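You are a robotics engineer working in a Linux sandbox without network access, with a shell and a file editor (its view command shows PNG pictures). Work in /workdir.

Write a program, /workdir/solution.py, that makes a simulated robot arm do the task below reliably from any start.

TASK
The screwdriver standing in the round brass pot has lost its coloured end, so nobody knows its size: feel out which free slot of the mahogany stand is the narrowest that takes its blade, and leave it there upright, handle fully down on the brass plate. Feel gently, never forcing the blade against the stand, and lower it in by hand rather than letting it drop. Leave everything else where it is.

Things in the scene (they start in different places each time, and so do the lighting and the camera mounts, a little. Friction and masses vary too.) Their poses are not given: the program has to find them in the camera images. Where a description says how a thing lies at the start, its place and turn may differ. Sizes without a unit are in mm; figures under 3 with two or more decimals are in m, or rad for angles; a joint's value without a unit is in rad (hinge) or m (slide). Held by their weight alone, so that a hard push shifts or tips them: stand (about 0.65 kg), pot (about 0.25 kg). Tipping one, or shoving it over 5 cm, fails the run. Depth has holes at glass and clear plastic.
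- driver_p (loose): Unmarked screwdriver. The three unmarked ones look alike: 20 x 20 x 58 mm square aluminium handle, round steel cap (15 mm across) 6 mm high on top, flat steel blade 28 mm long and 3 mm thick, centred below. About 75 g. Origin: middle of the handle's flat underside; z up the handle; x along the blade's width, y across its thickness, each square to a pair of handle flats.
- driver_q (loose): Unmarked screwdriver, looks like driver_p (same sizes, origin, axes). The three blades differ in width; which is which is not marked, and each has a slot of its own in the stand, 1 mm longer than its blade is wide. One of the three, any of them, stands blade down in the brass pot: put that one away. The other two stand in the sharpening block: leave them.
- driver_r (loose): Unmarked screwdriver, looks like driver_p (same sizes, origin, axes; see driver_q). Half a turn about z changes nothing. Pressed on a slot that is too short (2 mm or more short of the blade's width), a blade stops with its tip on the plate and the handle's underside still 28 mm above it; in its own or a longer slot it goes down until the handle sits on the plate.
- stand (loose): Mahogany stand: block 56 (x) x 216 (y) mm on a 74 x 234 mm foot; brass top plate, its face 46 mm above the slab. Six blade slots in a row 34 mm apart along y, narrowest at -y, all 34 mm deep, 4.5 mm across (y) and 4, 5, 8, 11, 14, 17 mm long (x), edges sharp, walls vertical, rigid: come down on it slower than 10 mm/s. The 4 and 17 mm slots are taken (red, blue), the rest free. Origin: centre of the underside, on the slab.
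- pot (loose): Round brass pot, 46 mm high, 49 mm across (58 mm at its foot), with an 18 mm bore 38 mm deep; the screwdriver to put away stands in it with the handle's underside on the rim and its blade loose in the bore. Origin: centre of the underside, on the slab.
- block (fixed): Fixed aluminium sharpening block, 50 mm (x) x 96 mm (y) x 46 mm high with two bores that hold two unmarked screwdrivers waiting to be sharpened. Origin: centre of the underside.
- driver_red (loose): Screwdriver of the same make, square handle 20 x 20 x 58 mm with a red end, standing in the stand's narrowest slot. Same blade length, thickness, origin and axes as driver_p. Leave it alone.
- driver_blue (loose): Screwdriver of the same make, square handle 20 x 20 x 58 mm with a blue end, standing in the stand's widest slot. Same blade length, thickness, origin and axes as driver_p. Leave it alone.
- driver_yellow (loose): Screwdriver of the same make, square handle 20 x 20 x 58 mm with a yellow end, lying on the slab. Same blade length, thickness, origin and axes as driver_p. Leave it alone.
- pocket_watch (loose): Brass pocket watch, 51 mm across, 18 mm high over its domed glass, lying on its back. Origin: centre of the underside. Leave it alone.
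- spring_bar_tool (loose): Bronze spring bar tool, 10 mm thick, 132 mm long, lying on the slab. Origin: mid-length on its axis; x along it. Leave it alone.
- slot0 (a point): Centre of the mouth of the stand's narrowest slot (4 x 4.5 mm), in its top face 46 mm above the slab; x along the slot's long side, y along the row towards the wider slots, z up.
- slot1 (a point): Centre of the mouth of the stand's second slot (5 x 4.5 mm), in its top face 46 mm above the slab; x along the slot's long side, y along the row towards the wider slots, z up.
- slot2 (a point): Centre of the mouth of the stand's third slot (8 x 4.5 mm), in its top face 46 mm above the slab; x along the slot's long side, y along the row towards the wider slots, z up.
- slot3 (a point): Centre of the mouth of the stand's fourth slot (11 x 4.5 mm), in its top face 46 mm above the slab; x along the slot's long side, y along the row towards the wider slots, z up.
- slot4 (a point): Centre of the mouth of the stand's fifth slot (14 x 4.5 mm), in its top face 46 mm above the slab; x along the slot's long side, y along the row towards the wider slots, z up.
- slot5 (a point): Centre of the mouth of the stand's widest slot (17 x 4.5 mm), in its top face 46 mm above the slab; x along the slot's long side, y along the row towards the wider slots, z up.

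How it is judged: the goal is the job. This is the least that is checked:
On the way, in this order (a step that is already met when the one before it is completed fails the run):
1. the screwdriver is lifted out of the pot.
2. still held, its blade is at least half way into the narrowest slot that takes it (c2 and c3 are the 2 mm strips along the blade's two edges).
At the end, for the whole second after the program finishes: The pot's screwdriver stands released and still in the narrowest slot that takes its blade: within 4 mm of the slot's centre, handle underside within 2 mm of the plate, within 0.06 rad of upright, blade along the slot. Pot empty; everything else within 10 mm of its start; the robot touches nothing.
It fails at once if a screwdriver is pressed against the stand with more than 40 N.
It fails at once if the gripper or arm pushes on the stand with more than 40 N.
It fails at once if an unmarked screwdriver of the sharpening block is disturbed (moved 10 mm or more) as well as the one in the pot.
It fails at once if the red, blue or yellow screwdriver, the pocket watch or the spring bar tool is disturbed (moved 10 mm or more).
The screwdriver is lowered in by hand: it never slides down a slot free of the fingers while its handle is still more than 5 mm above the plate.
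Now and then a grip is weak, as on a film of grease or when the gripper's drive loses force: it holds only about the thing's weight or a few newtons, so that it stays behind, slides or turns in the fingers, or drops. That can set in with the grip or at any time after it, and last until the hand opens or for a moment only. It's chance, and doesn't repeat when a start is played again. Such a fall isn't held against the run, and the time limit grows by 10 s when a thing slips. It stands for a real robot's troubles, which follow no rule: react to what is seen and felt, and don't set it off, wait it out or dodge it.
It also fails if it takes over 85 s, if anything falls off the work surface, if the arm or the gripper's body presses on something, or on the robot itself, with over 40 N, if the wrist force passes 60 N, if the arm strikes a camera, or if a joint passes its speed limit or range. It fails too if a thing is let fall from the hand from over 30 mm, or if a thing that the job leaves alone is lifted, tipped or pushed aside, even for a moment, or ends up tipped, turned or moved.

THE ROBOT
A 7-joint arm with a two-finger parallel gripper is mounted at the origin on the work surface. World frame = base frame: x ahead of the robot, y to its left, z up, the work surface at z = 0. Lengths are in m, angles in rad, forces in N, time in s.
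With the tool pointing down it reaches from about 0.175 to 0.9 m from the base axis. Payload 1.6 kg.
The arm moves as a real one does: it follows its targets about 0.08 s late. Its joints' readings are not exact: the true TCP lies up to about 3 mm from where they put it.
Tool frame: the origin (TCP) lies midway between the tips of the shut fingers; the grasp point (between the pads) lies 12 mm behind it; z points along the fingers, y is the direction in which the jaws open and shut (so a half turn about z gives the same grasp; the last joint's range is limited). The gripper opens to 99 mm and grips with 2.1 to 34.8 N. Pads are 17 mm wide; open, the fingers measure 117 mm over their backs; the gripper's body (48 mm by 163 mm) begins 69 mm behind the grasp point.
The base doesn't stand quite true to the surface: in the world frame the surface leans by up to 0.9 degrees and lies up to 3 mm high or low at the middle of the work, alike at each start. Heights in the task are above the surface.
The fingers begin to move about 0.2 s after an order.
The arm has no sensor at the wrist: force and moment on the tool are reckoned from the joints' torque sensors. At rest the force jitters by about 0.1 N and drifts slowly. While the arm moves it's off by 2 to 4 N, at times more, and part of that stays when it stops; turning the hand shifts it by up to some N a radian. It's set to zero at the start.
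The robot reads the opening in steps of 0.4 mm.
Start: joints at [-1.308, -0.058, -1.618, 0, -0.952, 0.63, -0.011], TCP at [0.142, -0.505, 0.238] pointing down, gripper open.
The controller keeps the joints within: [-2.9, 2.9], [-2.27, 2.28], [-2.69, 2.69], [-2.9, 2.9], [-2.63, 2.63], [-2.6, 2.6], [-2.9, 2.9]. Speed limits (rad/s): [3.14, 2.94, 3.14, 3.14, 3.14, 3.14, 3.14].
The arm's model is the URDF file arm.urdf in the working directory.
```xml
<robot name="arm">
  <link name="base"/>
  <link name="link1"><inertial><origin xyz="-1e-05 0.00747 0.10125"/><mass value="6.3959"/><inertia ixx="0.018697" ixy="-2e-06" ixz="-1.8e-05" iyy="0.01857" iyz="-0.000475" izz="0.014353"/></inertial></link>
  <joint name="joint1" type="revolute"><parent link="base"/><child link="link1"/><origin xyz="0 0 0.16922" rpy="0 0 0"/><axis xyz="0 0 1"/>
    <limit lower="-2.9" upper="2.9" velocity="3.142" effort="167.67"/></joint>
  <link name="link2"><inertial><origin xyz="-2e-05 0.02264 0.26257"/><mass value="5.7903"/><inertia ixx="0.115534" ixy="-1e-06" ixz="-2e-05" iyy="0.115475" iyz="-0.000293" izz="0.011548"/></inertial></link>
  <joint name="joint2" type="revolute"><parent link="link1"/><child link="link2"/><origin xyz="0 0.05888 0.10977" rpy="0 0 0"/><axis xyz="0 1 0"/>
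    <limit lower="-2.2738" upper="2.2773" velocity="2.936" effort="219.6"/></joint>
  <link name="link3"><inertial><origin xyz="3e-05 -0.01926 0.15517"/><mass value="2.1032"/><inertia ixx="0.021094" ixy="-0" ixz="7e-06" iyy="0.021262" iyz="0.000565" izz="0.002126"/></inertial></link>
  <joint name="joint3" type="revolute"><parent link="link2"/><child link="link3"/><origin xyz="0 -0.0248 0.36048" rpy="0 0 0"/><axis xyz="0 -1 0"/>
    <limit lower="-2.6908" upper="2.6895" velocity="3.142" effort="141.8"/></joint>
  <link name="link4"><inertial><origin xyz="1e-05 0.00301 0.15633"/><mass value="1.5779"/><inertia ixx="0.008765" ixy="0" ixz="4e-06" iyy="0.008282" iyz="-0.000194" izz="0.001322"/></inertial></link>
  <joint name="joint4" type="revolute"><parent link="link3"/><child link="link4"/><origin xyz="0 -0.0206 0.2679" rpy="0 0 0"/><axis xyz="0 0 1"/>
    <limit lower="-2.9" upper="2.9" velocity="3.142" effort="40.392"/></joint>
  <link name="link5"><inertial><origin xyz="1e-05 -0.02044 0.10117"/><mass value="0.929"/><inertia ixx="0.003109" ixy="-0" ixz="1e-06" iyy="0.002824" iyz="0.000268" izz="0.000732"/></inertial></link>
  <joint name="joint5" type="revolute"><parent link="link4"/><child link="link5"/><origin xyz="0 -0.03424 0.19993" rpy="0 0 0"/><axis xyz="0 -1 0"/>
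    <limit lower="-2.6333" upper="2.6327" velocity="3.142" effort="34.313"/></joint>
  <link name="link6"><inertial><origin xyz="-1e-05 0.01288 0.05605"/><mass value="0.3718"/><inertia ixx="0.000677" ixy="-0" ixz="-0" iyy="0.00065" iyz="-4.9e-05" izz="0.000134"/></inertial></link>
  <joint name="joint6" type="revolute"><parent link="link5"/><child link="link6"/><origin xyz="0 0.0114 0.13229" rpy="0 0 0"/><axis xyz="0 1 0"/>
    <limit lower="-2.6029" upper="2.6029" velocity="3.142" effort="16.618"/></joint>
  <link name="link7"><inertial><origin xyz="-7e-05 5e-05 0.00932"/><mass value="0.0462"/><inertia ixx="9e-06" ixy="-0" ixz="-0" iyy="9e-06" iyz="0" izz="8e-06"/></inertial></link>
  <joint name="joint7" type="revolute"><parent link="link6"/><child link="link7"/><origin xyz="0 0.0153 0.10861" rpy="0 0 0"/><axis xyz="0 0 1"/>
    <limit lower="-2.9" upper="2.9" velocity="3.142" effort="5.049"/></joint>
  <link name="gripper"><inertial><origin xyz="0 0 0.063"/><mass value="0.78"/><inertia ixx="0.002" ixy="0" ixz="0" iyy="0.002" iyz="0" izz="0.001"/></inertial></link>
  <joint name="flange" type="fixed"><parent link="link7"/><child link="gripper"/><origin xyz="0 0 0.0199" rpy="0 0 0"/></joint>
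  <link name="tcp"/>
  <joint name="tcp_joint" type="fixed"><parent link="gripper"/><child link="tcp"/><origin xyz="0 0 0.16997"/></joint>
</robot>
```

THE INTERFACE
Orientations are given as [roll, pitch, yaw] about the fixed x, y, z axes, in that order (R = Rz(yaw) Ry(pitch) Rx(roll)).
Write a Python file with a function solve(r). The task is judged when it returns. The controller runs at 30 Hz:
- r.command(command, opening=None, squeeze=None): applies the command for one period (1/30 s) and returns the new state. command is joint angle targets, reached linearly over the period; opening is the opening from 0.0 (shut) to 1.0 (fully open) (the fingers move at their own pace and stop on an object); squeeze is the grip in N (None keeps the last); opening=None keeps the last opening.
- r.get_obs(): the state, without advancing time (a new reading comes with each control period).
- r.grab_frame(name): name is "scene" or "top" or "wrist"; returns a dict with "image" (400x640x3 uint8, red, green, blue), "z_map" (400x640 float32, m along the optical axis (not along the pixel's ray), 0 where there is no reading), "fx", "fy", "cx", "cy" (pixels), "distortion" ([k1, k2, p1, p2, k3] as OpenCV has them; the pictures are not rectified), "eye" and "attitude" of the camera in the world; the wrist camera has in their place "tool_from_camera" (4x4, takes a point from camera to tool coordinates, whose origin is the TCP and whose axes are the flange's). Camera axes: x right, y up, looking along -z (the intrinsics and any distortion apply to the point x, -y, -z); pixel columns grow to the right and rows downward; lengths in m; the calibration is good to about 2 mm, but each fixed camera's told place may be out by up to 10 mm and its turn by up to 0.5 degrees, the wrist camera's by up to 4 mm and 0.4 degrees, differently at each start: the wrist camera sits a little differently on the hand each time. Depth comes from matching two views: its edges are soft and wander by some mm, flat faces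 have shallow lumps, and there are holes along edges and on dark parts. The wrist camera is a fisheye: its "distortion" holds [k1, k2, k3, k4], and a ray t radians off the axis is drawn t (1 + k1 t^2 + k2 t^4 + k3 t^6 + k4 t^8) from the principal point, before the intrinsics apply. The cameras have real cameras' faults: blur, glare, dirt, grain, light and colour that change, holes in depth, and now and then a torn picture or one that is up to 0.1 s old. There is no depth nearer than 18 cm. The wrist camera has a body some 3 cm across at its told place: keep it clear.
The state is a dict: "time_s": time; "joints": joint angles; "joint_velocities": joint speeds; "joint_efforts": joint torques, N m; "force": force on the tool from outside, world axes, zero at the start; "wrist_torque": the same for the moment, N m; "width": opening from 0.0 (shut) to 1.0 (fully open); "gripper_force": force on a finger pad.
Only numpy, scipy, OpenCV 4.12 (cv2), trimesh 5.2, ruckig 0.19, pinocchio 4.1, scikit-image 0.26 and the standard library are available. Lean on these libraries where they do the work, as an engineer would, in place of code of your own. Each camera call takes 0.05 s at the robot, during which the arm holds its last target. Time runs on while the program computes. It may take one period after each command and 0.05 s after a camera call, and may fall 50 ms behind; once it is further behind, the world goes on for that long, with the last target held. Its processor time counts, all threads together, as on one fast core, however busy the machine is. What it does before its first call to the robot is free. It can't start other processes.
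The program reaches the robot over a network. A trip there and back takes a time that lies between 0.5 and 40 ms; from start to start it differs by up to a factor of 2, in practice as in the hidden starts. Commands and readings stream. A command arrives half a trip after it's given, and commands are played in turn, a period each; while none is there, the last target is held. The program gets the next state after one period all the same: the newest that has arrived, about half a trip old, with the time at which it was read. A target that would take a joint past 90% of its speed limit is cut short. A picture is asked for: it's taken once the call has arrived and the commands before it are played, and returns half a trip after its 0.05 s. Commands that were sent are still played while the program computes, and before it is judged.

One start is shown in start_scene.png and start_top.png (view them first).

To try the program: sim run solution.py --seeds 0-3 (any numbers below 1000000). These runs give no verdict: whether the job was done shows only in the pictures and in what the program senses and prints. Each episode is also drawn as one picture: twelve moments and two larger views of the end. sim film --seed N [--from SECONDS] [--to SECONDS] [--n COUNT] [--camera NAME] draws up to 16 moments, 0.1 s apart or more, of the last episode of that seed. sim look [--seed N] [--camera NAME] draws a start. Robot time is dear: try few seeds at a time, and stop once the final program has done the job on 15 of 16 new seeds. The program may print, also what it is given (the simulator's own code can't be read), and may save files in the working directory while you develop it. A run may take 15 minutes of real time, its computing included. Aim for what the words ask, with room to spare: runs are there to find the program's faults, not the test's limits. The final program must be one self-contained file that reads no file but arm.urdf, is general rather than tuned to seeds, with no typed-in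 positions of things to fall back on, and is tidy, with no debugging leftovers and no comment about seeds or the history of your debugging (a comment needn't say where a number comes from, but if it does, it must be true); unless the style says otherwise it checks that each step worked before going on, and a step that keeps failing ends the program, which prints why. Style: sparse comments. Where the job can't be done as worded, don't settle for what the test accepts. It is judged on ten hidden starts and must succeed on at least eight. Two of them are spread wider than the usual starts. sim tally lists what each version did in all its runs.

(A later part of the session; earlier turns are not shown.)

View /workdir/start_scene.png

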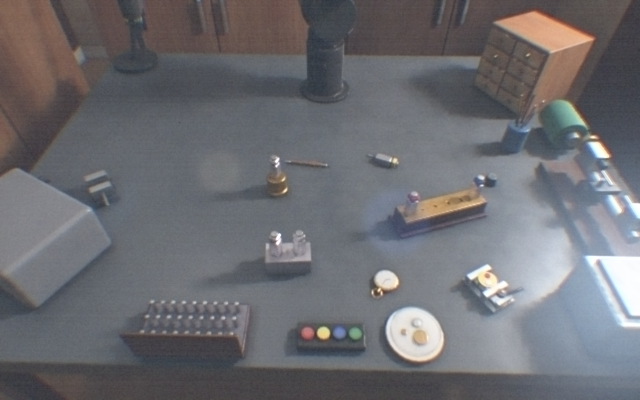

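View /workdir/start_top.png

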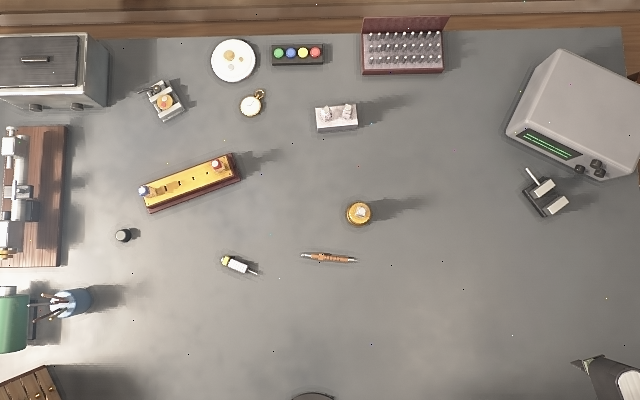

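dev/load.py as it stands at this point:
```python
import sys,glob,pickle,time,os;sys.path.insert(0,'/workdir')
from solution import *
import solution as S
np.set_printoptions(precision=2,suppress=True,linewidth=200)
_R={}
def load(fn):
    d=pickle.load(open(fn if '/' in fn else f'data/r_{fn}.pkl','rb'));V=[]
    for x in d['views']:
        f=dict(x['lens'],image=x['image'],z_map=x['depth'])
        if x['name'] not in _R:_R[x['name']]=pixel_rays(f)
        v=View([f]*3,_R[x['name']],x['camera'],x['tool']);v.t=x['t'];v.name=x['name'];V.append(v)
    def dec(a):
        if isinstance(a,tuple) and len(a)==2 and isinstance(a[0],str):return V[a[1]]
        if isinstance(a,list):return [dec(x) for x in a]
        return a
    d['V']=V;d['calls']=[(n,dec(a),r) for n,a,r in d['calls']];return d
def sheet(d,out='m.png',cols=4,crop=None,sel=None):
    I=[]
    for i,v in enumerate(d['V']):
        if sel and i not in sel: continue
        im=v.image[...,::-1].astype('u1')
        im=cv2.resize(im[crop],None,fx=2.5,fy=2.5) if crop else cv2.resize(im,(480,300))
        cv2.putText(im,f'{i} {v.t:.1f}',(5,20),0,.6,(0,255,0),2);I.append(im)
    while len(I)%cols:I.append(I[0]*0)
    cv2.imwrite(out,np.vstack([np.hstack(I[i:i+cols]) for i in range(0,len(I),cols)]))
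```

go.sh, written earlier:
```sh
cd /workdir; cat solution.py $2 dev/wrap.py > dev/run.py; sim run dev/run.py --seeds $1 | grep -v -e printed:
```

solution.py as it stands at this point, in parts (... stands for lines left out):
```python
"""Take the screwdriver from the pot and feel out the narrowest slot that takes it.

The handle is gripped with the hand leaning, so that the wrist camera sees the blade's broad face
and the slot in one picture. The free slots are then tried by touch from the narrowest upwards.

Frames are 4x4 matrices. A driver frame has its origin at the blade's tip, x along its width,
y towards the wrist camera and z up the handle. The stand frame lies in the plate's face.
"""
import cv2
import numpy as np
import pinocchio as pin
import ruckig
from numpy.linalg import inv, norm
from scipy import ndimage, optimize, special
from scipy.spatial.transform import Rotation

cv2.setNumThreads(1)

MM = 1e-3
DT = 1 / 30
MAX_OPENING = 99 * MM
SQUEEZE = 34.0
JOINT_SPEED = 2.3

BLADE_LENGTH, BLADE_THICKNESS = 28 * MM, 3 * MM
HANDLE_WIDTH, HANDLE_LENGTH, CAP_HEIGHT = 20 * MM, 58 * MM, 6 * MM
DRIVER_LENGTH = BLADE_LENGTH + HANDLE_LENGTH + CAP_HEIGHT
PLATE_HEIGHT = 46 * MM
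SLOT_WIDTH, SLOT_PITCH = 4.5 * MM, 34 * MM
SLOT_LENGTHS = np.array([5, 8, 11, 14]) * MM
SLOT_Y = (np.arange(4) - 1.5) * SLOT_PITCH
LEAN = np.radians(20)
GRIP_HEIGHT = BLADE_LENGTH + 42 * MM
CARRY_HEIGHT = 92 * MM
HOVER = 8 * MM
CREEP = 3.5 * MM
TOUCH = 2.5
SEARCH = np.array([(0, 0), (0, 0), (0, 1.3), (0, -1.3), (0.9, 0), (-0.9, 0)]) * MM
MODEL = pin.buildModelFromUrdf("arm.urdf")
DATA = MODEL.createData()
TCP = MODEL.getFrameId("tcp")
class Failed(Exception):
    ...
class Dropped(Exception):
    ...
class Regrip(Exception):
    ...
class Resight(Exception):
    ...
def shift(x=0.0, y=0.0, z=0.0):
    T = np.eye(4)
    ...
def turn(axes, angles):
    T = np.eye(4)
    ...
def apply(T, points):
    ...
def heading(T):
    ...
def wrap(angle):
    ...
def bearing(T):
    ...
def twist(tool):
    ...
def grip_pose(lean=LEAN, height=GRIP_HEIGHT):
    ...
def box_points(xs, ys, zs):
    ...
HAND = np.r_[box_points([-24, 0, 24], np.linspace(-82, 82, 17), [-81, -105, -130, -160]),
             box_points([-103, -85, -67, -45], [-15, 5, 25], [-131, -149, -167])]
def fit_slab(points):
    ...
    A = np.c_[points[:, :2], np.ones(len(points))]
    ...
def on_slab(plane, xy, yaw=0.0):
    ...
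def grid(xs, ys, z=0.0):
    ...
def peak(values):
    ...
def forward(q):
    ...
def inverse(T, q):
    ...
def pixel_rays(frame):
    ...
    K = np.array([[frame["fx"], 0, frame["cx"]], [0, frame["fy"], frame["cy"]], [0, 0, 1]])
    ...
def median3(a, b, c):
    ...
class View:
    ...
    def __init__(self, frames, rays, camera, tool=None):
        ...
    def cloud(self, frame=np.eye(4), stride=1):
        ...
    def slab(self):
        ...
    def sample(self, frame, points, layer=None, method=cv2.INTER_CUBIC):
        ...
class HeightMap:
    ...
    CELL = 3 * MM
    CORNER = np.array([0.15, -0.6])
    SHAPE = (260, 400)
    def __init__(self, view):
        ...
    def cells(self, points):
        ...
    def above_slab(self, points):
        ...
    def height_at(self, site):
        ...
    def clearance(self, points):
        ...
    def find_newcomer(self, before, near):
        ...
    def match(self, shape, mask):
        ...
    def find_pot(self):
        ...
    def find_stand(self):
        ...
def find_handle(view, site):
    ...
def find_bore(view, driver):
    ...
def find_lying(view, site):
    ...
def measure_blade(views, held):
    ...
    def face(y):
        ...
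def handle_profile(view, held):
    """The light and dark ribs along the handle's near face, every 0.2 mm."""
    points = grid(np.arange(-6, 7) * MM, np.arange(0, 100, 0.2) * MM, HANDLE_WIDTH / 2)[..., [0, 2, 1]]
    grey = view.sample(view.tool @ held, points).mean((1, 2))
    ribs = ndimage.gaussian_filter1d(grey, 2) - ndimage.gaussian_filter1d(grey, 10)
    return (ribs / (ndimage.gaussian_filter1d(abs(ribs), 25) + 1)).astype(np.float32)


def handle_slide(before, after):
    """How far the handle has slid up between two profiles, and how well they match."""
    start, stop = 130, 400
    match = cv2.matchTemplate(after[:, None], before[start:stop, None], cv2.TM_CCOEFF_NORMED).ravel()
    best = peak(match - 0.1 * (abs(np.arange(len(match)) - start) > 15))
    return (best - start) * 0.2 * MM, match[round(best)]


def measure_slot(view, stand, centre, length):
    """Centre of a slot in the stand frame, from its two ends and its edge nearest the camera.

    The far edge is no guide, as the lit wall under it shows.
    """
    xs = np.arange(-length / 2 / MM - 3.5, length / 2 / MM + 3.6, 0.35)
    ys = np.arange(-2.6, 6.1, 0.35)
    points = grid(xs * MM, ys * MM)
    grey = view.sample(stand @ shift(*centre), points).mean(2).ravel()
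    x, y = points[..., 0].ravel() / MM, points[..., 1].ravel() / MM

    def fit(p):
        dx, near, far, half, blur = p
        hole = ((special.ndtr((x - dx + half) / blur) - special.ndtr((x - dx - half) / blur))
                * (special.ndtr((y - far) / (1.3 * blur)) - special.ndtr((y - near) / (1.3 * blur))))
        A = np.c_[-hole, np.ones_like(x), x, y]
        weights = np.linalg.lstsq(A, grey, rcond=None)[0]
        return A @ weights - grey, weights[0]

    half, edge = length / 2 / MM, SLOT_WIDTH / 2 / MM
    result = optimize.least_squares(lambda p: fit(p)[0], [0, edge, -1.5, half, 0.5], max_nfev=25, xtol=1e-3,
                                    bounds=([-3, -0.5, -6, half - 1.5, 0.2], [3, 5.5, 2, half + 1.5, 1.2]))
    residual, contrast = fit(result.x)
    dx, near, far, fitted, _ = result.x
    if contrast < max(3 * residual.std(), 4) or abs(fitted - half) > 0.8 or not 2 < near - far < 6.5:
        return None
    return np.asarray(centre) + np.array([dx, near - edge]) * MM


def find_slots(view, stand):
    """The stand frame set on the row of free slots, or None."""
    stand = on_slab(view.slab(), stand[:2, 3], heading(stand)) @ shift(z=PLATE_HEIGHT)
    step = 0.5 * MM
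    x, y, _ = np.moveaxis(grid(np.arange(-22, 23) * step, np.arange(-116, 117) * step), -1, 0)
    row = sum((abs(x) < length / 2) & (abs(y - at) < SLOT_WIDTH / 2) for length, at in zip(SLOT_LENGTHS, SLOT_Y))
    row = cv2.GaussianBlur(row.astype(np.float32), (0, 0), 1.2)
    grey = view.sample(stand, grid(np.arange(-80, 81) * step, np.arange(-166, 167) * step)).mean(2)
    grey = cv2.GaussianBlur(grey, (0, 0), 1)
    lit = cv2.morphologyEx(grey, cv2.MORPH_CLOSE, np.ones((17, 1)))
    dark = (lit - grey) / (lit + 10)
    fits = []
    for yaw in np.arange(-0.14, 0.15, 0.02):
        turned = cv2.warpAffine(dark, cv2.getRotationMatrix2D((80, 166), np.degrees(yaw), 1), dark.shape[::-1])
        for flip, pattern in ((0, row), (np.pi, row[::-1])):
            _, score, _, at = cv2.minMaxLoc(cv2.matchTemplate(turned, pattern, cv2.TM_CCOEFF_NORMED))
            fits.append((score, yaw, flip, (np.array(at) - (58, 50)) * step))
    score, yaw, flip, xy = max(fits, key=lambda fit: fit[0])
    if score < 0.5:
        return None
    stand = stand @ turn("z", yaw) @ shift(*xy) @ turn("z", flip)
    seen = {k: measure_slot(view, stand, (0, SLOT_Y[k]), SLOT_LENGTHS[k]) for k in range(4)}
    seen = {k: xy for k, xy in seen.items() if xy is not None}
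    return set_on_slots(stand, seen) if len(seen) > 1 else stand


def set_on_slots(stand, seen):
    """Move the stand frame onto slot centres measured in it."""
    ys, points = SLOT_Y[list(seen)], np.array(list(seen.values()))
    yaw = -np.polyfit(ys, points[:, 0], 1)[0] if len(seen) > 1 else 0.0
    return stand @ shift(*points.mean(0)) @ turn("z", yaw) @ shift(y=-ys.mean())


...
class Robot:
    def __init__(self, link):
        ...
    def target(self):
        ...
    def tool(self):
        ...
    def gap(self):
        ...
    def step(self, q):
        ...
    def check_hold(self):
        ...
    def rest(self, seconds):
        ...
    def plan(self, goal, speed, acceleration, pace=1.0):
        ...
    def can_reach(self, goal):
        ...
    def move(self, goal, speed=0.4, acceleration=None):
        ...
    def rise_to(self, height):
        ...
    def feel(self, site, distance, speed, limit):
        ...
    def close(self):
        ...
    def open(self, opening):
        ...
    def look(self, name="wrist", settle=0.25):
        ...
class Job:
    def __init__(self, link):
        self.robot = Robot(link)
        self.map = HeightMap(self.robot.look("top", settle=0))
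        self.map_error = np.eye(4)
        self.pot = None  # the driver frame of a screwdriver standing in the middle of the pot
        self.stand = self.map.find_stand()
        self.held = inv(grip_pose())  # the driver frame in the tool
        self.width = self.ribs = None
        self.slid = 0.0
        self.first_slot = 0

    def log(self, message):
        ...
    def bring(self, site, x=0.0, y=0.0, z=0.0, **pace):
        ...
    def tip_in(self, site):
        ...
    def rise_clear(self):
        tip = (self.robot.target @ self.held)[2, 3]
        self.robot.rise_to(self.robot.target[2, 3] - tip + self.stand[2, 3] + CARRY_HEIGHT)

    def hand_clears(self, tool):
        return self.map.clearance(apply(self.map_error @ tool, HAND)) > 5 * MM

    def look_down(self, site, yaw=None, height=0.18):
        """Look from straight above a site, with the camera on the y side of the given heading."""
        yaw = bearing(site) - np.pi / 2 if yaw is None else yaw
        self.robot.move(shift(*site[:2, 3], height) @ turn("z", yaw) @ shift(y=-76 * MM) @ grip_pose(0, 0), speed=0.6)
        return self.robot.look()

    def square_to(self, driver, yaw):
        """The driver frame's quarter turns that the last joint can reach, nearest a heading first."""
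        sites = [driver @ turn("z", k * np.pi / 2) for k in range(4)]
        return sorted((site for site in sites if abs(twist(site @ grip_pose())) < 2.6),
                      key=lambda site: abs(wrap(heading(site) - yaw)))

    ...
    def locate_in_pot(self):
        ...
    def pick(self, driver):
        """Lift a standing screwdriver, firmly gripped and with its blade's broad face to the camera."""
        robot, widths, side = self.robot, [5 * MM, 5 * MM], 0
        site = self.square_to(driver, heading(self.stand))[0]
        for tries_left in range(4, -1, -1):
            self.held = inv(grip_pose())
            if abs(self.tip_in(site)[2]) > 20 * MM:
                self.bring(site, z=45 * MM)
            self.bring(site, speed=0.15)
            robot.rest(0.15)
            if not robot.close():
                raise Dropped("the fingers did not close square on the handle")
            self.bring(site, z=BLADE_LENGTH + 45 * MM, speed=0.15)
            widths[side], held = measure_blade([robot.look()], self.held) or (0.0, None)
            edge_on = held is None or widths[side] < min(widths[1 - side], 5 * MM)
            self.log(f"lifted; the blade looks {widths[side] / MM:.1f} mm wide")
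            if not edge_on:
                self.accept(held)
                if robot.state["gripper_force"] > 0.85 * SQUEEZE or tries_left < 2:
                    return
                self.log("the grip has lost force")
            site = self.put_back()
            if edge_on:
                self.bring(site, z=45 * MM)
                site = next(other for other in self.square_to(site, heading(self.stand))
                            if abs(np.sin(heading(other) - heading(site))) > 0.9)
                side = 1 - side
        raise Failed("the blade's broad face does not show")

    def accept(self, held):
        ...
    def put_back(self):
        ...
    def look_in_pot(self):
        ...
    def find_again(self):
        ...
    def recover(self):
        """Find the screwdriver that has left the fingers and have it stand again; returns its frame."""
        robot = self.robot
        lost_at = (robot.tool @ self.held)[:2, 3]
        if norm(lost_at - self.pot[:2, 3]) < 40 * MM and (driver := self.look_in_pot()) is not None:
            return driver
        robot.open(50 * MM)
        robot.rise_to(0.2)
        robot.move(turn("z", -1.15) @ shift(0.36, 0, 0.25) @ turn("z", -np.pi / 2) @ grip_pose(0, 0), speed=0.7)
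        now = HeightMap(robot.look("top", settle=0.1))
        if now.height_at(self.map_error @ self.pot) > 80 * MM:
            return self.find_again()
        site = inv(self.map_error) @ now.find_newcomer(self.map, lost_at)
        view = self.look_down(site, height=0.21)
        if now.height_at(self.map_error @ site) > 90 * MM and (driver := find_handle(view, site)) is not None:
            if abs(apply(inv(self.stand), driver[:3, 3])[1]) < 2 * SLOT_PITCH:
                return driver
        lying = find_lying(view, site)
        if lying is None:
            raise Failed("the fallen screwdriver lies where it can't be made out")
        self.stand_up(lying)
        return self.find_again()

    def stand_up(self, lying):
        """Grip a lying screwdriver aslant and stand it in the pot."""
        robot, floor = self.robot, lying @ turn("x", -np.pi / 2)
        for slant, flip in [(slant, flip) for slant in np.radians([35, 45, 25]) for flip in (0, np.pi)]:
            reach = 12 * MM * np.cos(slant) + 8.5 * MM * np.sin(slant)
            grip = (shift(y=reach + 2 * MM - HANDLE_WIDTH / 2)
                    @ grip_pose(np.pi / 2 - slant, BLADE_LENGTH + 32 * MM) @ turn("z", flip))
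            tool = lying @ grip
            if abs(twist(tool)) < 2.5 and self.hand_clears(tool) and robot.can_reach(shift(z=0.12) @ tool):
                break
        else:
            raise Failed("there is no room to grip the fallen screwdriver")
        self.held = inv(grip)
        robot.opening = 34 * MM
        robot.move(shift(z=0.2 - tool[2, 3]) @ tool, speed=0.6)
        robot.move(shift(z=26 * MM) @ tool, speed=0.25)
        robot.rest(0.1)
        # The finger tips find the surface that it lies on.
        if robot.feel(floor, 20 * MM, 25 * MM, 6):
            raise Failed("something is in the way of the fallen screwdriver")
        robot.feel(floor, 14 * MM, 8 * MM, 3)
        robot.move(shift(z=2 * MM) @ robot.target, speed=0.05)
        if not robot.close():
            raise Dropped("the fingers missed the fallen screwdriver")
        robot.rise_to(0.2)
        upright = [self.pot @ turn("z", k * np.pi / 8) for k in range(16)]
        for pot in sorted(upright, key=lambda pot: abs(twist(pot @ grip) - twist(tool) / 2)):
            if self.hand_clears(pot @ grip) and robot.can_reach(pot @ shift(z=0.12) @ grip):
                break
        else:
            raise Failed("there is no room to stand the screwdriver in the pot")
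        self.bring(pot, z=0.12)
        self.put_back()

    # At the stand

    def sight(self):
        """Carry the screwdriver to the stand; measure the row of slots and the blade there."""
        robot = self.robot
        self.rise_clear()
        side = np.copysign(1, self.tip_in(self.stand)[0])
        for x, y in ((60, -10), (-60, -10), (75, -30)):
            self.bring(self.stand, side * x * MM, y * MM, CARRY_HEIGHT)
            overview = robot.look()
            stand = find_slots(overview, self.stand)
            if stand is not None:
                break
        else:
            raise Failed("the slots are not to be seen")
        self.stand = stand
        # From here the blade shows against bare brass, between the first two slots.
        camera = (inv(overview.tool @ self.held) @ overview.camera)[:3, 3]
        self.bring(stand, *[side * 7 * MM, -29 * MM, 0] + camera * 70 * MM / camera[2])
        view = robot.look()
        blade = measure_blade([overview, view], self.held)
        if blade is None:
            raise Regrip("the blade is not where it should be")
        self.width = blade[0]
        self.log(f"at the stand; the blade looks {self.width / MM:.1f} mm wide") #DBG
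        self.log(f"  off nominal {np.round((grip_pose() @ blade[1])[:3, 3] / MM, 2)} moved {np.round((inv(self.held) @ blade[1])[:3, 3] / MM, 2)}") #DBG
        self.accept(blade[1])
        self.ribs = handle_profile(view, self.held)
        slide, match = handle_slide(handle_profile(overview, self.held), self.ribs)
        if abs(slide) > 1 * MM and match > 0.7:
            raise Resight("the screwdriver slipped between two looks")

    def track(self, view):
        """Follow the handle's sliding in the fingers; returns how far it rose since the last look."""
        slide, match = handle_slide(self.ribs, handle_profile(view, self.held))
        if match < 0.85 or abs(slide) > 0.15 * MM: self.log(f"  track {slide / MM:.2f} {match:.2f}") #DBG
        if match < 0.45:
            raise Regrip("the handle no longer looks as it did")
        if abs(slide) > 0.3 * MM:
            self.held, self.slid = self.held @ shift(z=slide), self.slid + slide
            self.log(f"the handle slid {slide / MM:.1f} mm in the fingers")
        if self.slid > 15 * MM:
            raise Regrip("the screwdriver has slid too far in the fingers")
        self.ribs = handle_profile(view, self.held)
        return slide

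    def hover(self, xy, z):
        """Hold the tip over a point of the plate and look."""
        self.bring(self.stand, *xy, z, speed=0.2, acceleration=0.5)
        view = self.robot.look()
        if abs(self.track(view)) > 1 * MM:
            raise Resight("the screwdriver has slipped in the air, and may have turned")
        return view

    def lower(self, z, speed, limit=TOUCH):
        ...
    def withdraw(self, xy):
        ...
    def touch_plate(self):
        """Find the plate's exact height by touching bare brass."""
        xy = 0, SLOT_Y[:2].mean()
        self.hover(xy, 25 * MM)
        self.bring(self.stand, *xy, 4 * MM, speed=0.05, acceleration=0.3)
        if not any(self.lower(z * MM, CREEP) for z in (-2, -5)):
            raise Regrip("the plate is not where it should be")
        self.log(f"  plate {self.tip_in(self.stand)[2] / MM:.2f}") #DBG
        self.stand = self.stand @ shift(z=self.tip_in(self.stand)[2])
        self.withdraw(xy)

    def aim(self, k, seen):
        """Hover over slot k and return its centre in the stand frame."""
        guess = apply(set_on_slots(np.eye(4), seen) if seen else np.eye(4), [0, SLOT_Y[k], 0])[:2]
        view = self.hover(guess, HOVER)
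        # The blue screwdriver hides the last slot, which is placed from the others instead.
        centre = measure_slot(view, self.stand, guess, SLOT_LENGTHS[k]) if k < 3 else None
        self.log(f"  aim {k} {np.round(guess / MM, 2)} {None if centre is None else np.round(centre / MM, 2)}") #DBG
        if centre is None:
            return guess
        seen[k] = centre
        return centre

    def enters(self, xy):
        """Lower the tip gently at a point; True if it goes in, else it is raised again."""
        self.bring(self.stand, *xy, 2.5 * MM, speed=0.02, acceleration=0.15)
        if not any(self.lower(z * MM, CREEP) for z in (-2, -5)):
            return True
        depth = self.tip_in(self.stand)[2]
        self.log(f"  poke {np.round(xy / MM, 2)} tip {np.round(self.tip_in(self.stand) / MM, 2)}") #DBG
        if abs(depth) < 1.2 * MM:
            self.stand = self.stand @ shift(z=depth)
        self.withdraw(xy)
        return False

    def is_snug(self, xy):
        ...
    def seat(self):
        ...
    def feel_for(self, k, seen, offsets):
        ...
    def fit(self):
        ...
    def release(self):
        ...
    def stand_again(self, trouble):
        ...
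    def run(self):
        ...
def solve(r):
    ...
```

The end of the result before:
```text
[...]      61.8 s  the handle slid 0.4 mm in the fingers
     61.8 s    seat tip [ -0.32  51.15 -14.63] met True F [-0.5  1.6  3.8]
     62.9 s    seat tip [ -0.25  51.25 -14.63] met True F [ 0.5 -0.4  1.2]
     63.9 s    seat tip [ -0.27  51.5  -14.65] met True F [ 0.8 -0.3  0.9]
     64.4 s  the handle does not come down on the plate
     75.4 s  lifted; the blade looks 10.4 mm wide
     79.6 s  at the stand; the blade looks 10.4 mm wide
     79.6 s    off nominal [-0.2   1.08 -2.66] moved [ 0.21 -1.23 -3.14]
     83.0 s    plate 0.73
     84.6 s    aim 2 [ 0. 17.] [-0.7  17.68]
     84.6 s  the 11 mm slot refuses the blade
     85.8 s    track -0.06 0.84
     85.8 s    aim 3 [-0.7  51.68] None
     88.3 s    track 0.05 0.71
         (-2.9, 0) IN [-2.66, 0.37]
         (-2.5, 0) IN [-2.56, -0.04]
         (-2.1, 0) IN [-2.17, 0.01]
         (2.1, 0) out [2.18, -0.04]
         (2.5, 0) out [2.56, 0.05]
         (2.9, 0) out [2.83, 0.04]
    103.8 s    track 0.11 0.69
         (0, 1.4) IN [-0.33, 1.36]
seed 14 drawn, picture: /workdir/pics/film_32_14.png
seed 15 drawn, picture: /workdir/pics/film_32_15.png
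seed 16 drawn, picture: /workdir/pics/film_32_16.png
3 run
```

```bash
cd /workdir; cat > dev/t6.py <<'E'
import sys;sys.path.insert(0,'dev')
from load import *
R=[];B=[]
for fn in sorted(glob.glob('data/r_*'),key=os.path.getmtime)[3:]:
    d=load(fn);C=[c for c in d['calls'] if c[0]=='measure_slot'][4:7];V=d['V'];row=[]
    held=[c for c in d['calls'] if c[0]=='measure_blade' and len(c[1][0])==2][0][2][1]
    for k,c in enumerate(C[:2]):
        v,st,g,L=c[1];i=V.index(v);nx=V[i+1]
        if (inv(st)@nx.tool@held)[2,3]>.002: row=None;break
        a,b=[measure_slot(w,st,(g[0],g[1]+.034),SLOT_LENGTHS[k+1]) for w in(v,nx)]
        row+=list((b-a)*1e3) if a is not None and b is not None else [np.nan]*2
    if row: R.append(row);print(fn,np.array(row))
print(np.nanmean(R,0),np.nanstd(R,0))
d=load('f4757548');c=[c for c in d['calls'] if c[0]=='measure_slot'][6];v,st,g,L=c[1];ctr=c[2]
rows=[]
for fn in sorted(glob.glob('data/r_*'),key=os.path.getmtime)[-8:]:
    d=load(fn);I=[]
    for c in [c for c in d['calls'] if c[0]=='measure_slot'][5:7]:
        v,st,g,L=c[1];im=v.sample(st@shift(*c[2]),grid(np.arange(-100,101)*1e-4,np.arange(80,-81,-1)*1e-4)).clip(0,255).astype('u1')[...,::-1].copy()
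        h=int(L*5e3);cv2.rectangle(im,(100-h,80-22),(100+h,80+22),(0,255,0),1);I.append(im)
    c=[c for c in d['calls'] if c[0]=='measure_blade' and len(c[1][0])==2][0]
    for v in c[1][0]:
        im=v.sample(v.tool@c[2][1],grid(np.arange(-100,101)*1e-4,np.arange(-40,121)*1e-4,.0015)[...,[0,2,1]]).clip(0,255).astype('u1')[...,::-1].copy()
        for x in(50,150): cv2.line(im,(x,90),(x,160),(0,255,0),1)
        cv2.line(im,(80,40),(120,40),(0,255,0),1);I.append(im)
    rows.append(np.hstack(I))
cv2.imwrite('m.png',np.hstack([np.vstack(rows[:4]),np.vstack(rows[4:])]))
E
python dev/t6.py
```

View /workdir/m.png

```text
data/r_ad718cd5.pkl [-0.09 -0.17 -0.07  0.06]
data/r_ea76b933.pkl [ 0.08 -0.11 -0.12  0.17]
data/r_a2f709e8.pkl [-0.16 -0.02 -0.2   0.07]
data/r_e94b5b3b.pkl [ 0.01 -0.02 -0.2   0.19]
data/r_901fc0c6.pkl [-0.   -0.14 -0.06  0.14]
data/r_afb042dd.pkl [-0.18  0.08 -0.01  0.22]
data/r_622dc7f9.pkl [-0.1  -0.16 -0.21  0.06]
data/r_a9f91bb7.pkl [-0.12  0.   -0.24  0.26]
[-0.07 -0.07 -0.14  0.15] [0.08 0.08 0.08 0.07]
Traceback (most recent call last):
  File "/workdir/dev/t6.py", line 14, in <module>
    d=load('f4757548');c=[c for c in d['calls'] if c[0]=='measure_slot'][6];v,st,g,L=c[1];ctr=c[2]
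  File "/workdir/dev/load.py", line 7, in load
    d=pickle.load(open(fn if '/' in fn else f'data/r_{fn}.pkl','rb'));V=[]
                  ~~~~^^^^^^^^^^^^^^^^^^^^^^^^^^^^^^^^^^^^^^^^^^^^^^
FileNotFoundError: [Errno 2] No such file or directory: 'data/r_f4757548.pkl'
```

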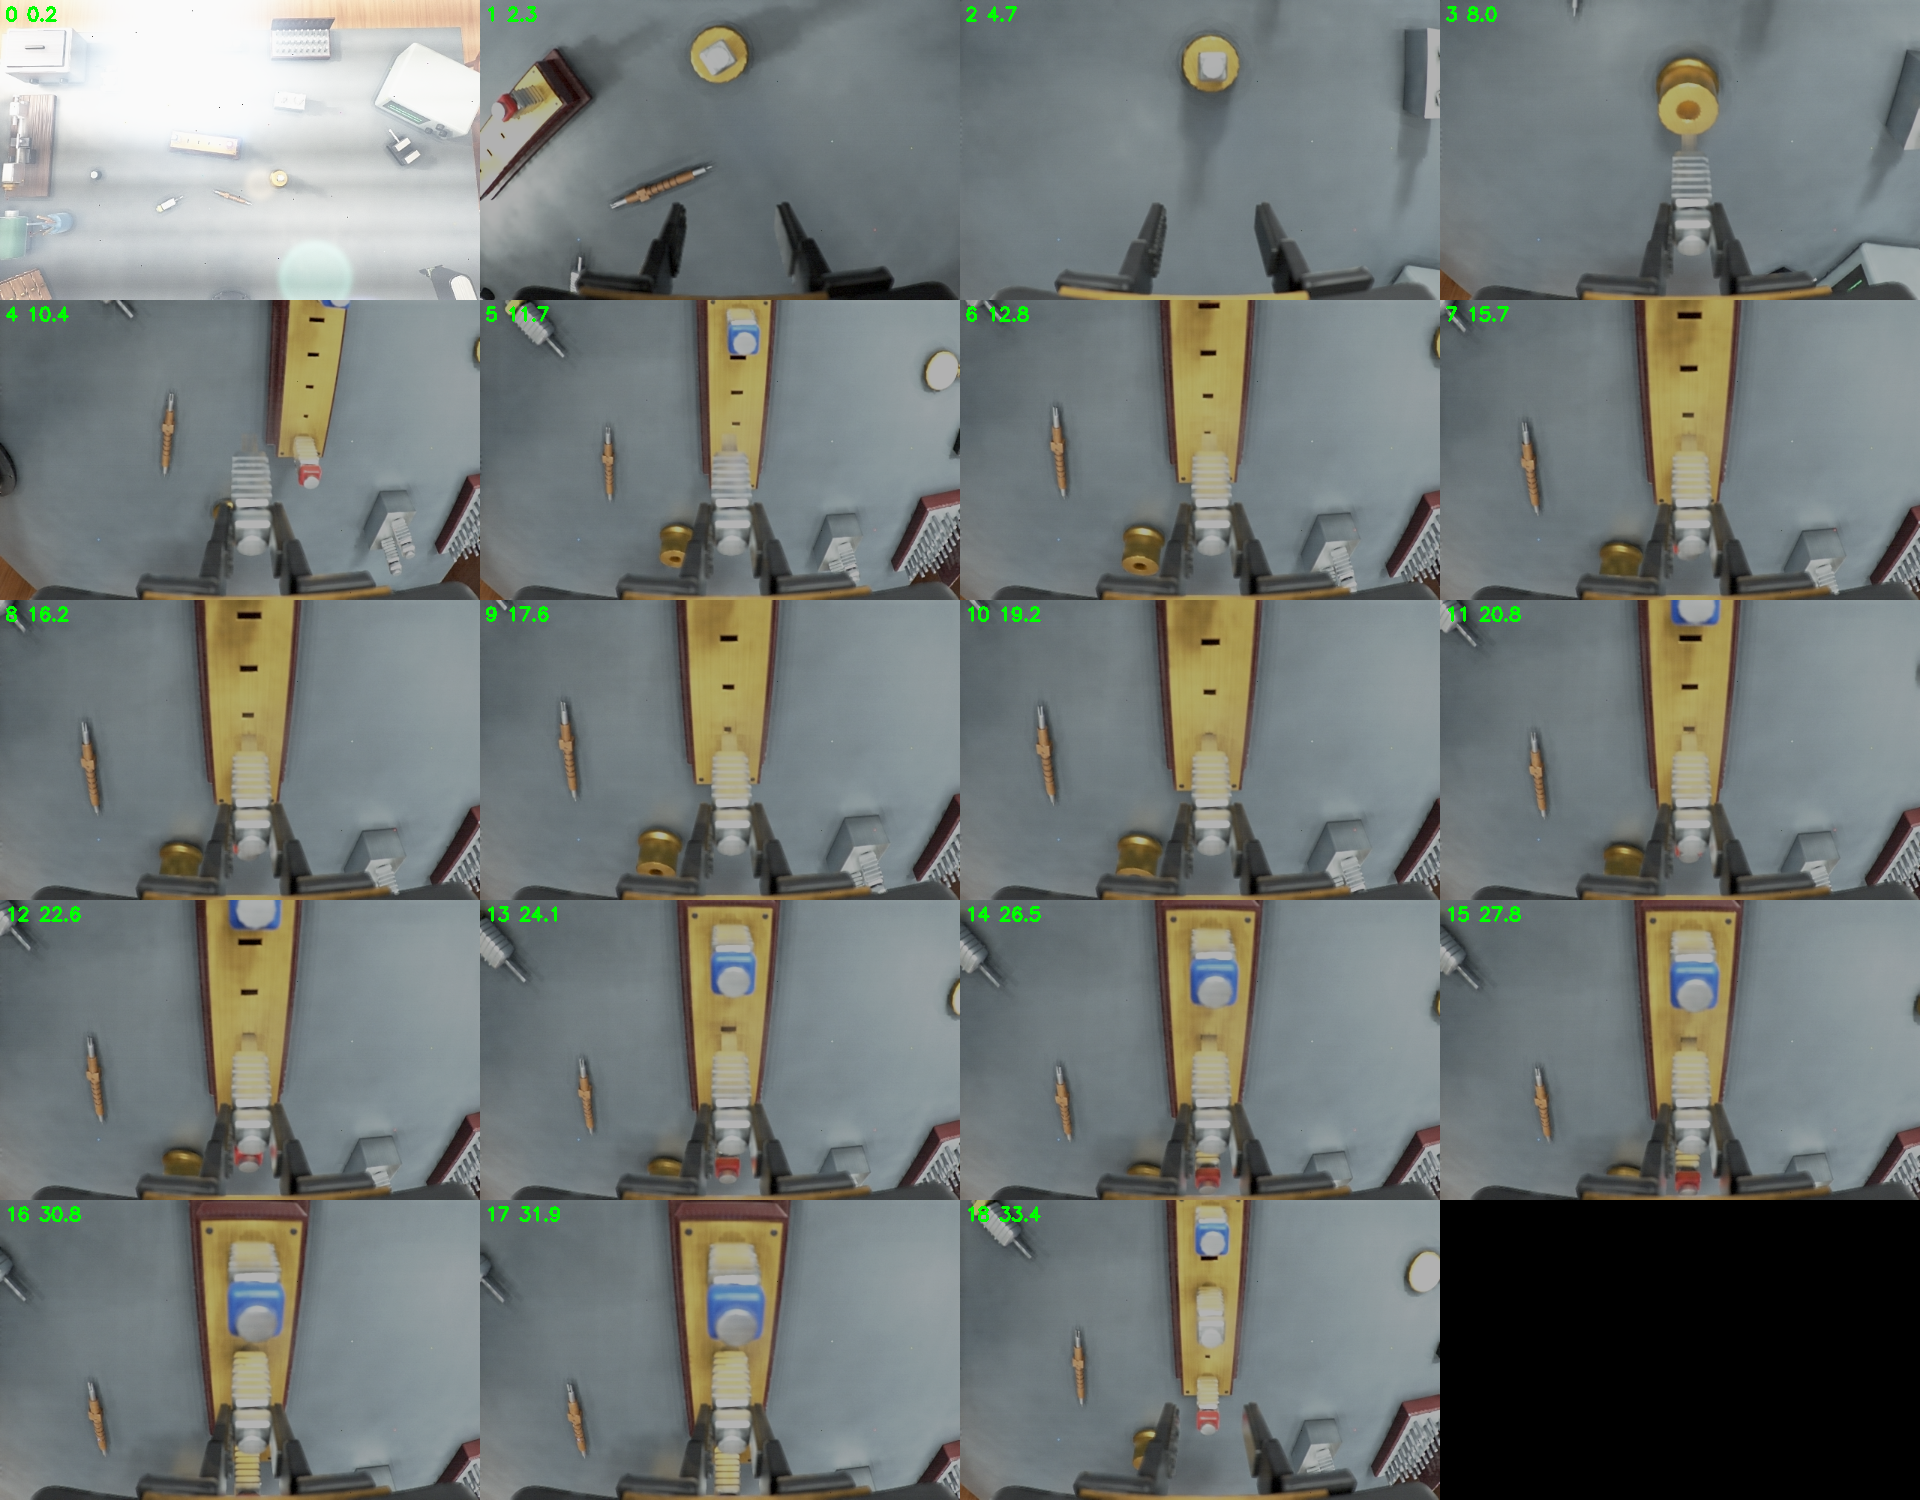

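```bash
cd /workdir; python - <<'E'
s=open('solution.py').read()
def rep(a,b):
    global s
    assert s.count(a)==1,(s.count(a),a)
    s=s.replace(a,b)
def between(a,b,new):
    global s
    i=s.index(a);j=s.index(b,i);s=s[:i]+new+s[j:]
rep("The stand frame lies in the plate's face.","The stand frame lies in the middle of the\nplate's face, with y along the row towards the end that the camera is on.")
between('def handle_slide(','def measure_slot','''def handle_slide(before, after, hidden=0.0):
    """How far the handle has slid up between two profiles, and how well they match.

    What lies less than `hidden` above the tip is left out.
    """
    step = 0.2 * MM
    start, stop = round(max(hidden, BLADE_LENGTH - 2 * MM) / step), 400
    if stop - start < 90:
        return 0.0, 1.0
    match = cv2.matchTemplate(after[:, None], before[start:stop, None], cv2.TM_CCOEFF_NORMED).ravel()
    best = peak(match - 0.1 * (abs(np.arange(len(match)) - start) > 15))
    return (best - start) * step, match[round(best)]


''')
rep('"""The stand frame set on the row of free slots, or None."""','"""The stand frame set on the row of free slots and each slot\'s y in it, or None."""')
rep("for flip, pattern in ((0, row), (np.pi, row[::-1])):","for ys, pattern in ((SLOT_Y, row), (-SLOT_Y, row[::-1])):")
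rep("fits.append((score, yaw, flip, ","fits.append((score, yaw, ys, ")
between("    score, yaw, flip, xy = max","    yaw = -np.polyfit",'''    score, yaw, ys, xy = max(fits, key=lambda fit: fit[0])
    if score < 0.5:
        return None
    stand = stand @ turn("z", yaw) @ shift(*xy)
    seen = {y: measure_slot(view, stand, (0, y), length) for y, length in zip(ys, SLOT_LENGTHS)}
    seen = {y: xy for y, xy in seen.items() if xy is not None}
    return stand @ row_through(seen) if len(seen) > 2 else stand, ys


def row_through(seen):
    """Correction of the stand frame, from measured slot centres keyed by their nominal y."""
    if not seen:
        return np.eye(4)
    ys, points = np.array(list(seen)), np.array(list(seen.values()))
''')
rep("return stand @ shift(*points.mean(0))","return shift(*points.mean(0))")
rep("        self.held = inv(grip_pose())  # the","        self.slot_y = SLOT_Y\n        self.held = inv(grip_pose())  # the")
rep('''        return sorted((site for site in sites if abs(twist(site @ grip_pose())) < 2.6),
                      key=lambda site: abs(wrap(heading(site) - yaw)))''','''        return sorted((site for site in sites if abs(twist(site @ grip_pose())) < MAX_TWIST),
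                      key=lambda site: (not self.hand_clears(site @ grip_pose()), abs(wrap(heading(site) - yaw))))''')
rep("JOINT_SPEED = 2.3\n","JOINT_SPEED = 2.3\nMAX_TWIST = 2.6\n")
rep("if abs(twist(tool)) < 2.5 and","if abs(twist(tool)) < MAX_TWIST and")
rep("        site = self.square_to(driver, heading(self.stand))[0]\n        for tries","        site = self.square_to(driver, heading(robot.target @ inv(grip_pose())))[0]\n        for tries")
rep("                self.accept(held)\n","                self.width = widths[side]\n                self.accept(held)\n")
rep('''        view = self.look_down(site, height=0.21)
        if now.height_at(self.map_error @ site) > 90 * MM and (driver := find_handle(view, site)) is not None:
            if abs(apply(inv(self.stand), driver[:3, 3])[1]) < 2 * SLOT_PITCH:
                return driver
''','''        view = self.look_down(site, heading(self.stand), height=0.21)
        x, y, _ = abs(apply(inv(self.stand), site[:3, 3]))
        if x < 15 * MM and y < 2 * SLOT_PITCH and (driver := find_handle(view, site)) is not None:
            if abs(apply(inv(self.stand), driver[:3, 3])[1]) < 1.7 * SLOT_PITCH:
                return driver
''')
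rep('''    def look_down(self, site, yaw=None, height=0.18):''','''    def look_down(self, site, yaw, height=0.18):''')
rep('''        yaw = bearing(site) - np.pi / 2 if yaw is None else yaw
''','')
between('    def sight(self):','        camera = (inv(overview','''    def choose_end(self):
        """Put the camera on the end of the row from which the likely slots are not hidden.

        Returns True if that changes the end.
        """
        other = self.stand @ turn("z", np.pi)
        wrong_end = (self.width < SLOT_LENGTHS[1] + 0.8 * MM) != (self.slot_y[-1] > 0)
        if wrong_end and abs(twist(other @ grip_pose())) < MAX_TWIST:
            self.stand, self.slot_y = other, -self.slot_y
            return True
        return False

    def sight(self):
        """Carry the screwdriver to the stand; measure the row of slots and the blade there."""
        robot = self.robot
        self.rise_clear()
        self.choose_end()
        side = np.copysign(1, self.tip_in(self.stand)[0])
        for x, y in ((60, -10), (-60, -10), (75, -30), (-45, 0)):
            self.bring(self.stand, side * x * MM, y * MM, CARRY_HEIGHT)
            overview = robot.look()
            row = find_slots(overview, self.stand)
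            if row is not None:
                self.stand, self.slot_y = row
                if not self.choose_end():
                    break
        else:
            raise Failed("the slots are not to be seen")
        # From here the blade shows against bare brass, between the two farthest slots.
''')
rep("self.bring(stand, *[side * 7 * MM","self.bring(self.stand, *[side * 7 * MM")
rep('''        slide, match = handle_slide(self.ribs, handle_profile(view, self.held))
''','''        _, y, z = self.tip_in(self.stand)
        _, camera_y, camera_z = (inv(self.stand) @ view.camera)[:3, 3]
        # The screwdriver at the near end of the row may hide the foot of the held one.
        edge_y, edge_z = 2.5 * SLOT_PITCH - HANDLE_WIDTH / 2, HANDLE_LENGTH + CAP_HEIGHT
        hidden = edge_z - z - (edge_y - y - HANDLE_WIDTH / 2) * (camera_z - edge_z) / max(camera_y - edge_y, MM)
        slide, match = handle_slide(self.ribs, handle_profile(view, self.held), hidden + 3 * MM)
''')
rep('''        """Hold the tip over a point of the plate and look."""
        self.bring(self.stand, *xy, z, speed=0.2, acceleration=0.5)
''','''        """Hold the tip over a point of the plate and look.

        It arrives from above, so that the joints' backlash is taken up as it will be going down.
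        """
        self.bring(self.stand, *xy, z + 5 * MM, speed=0.2, acceleration=0.6)
        self.bring(self.stand, *xy, z, speed=0.03, acceleration=0.3)
''')
rep("        self.hover(xy, 25 * MM)\n","        self.hover(xy, 14 * MM)\n")
rep("xy = 0, SLOT_Y[:2].mean()","xy = 0, -SLOT_PITCH")
between("        guess = apply(set_on_slots","        self.log(f\"  aim",'''        y = self.slot_y[k]
        guess = apply(row_through(seen), [0, y, 0])[:2]
        view = self.hover(guess, HOVER)
        # The nearest slot is hidden by the screwdriver next to it.
        centre = measure_slot(view, self.stand, guess, SLOT_LENGTHS[k]) if y < SLOT_PITCH else None
''')
rep("        seen[k] = centre","        seen[y] = centre")
rep('''        depth = self.tip_in(self.stand)[2]
''','')
rep('''        if abs(depth) < 1.2 * MM:
            self.stand = self.stand @ shift(z=depth)
''','')
open('solution.py','w').write(s)
E
cat > dev/wide.py <<'E'

def _inject(rec):
    ff=Job.feel_for
    def feel_for(self,k,seen,offsets):
        if k<2: return ff(self,k,seen,offsets)
        c=self.aim(k,seen)
        if k==2: return None
        for off in [(-2.6,0),(-2.2,0),(2.2,0),(2.6,0),(0,1.3),(0,-1.3)]:
            xy=c+np.array(off)*MM
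            self.bring(self.stand,*xy,2.5*MM,speed=.02,acceleration=.15);self.robot.rest(.3)
            hit=self.lower(-1.6*MM,CREEP);print('    ',off,'out' if hit else 'IN',np.round((self.tip_in(self.stand)[:2]-c)/MM,2).tolist())
            self.withdraw(xy)
        return ff(self,k,seen,offsets)
    Job.feel_for=feel_for
    _ii=Job.fit
    def fit(self): self.width=13.3e-3;_ii(self)
    Job.fit=fit
    Job.stand_again=lambda s,t:(_ for _ in ()).throw(Failed('test over'))
E
bash dev/go.sh 14,16 dev/wide.py
```

```text
seed 14: ran (61.89 s, 0.43 s of it while the program computed)
  peaks (forces smoothed over 0.04 s; joint_speed as a share of its limit): {'wrist_N': 2.83, 'joint_speed': 0.7}
    tag f4757548
      8.1 s  lifted; the blade looks 10.5 mm wide
      8.1 s  the grip has lost force
     14.1 s  lifted; the blade looks 10.6 mm wide
     18.9 s  at the stand; the blade looks 10.1 mm wide
     18.9 s    off nominal [ 0.91 -0.4  -3.74] moved [ 0.53 -0.62 -3.76]
     22.9 s    plate -0.58
     25.1 s    aim 0 [ 0. 51.] None
     26.9 s    poke [ 0. 51.] tip [-5.000e-02  5.075e+01 -2.900e-01]
     27.2 s  the 5 mm slot refuses the blade
     28.7 s    track -0.08 0.79
     28.7 s    aim 1 [ 0. 17.] [ 0.87 17.14]
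     30.6 s    poke [ 0.87 17.14] tip [ 0.53 16.98 -0.51]
     31.0 s  the 8 mm slot refuses the blade
     32.5 s    aim 2 [  0.87 -16.86] [  0.9  -17.12]
     32.5 s  the 11 mm slot refuses the blade
     34.0 s    aim 3 [  0.94 -50.99] [  1.15 -51.3 ]
         (-2.6, 0) out [-2.83, -0.23]
         (-2.2, 0) IN [-1.78, 0.06]
         (2.2, 0) IN [2.31, -0.07]
         (2.6, 0) IN [2.41, 0.01]
         (0, 1.3) IN [0.06, 1.27]
         (0, -1.3) out [-0.34, -1.45]
     51.2 s    aim 3 [  1.12 -51.09] [  1.08 -51.38]
     54.9 s  the 14 mm slot takes the blade
     59.0 s    seat tip [  0.92 -51.58 -27.82] met True F [-0.6  1.   5. ]
     60.5 s  released; its top stands 64.5 mm over the plate
seed 16: ran (62.39 s, 0.43 s of it while the program computed)
  peaks (forces smoothed over 0.04 s; joint_speed as a share of its limit): {'wrist_N': 4.11, 'joint_speed': 0.69}
    tag 8b2c8555
      8.1 s  lifted; the blade looks 3.7 mm wide
     16.0 s  lifted; the blade looks 10.5 mm wide
     20.2 s  at the stand; the blade looks 10.2 mm wide
     20.2 s    off nominal [-0.64 -0.   -0.58] moved [0.06 0.25 0.18]
     23.9 s    plate 0.63
     26.0 s    aim 0 [ 0. 51.] None
     27.8 s    poke [ 0. 51.] tip [-4.000e-02  5.083e+01 -1.500e-01]
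     28.1 s  the 5 mm slot refuses the blade
     29.6 s    track -0.03 0.81
     29.6 s    aim 1 [ 0. 17.] [ 0.52 17.75]
     31.4 s    poke [ 0.52 17.75] tip [ 0.43 17.7  -0.31]
     31.8 s  the 8 mm slot refuses the blade
     33.3 s    aim 2 [  0.52 -16.25] [  0.65 -16.64]
     33.3 s  the 11 mm slot refuses the blade
     34.8 s    aim 3 [  0.77 -50.45] [  0.69 -51.03]
         (-2.6, 0) out [-2.75, -0.17]
         (-2.2, 0) out [-2.34, -0.15]
         (2.2, 0) IN [2.27, -0.03]
         (2.6, 0) IN [2.63, -0.01]
         (0, 1.3) IN [0.02, 1.31]
         (0, -1.3) out [-0.19, -1.34]
     51.7 s    aim 3 [  0.7  -50.64] [  0.68 -50.99]
     55.4 s  the 14 mm slot takes the blade
     59.5 s    seat tip [  0.61 -51.1  -27.91] met True F [ 1.2 -0.6  3.6]
     61.0 s  released; its top stands 64.2 mm over the plate
seed 14 drawn, picture: /workdir/pics/film_34_14.png
seed 16 drawn, picture: /workdir/pics/film_34_16.png
2 run
```

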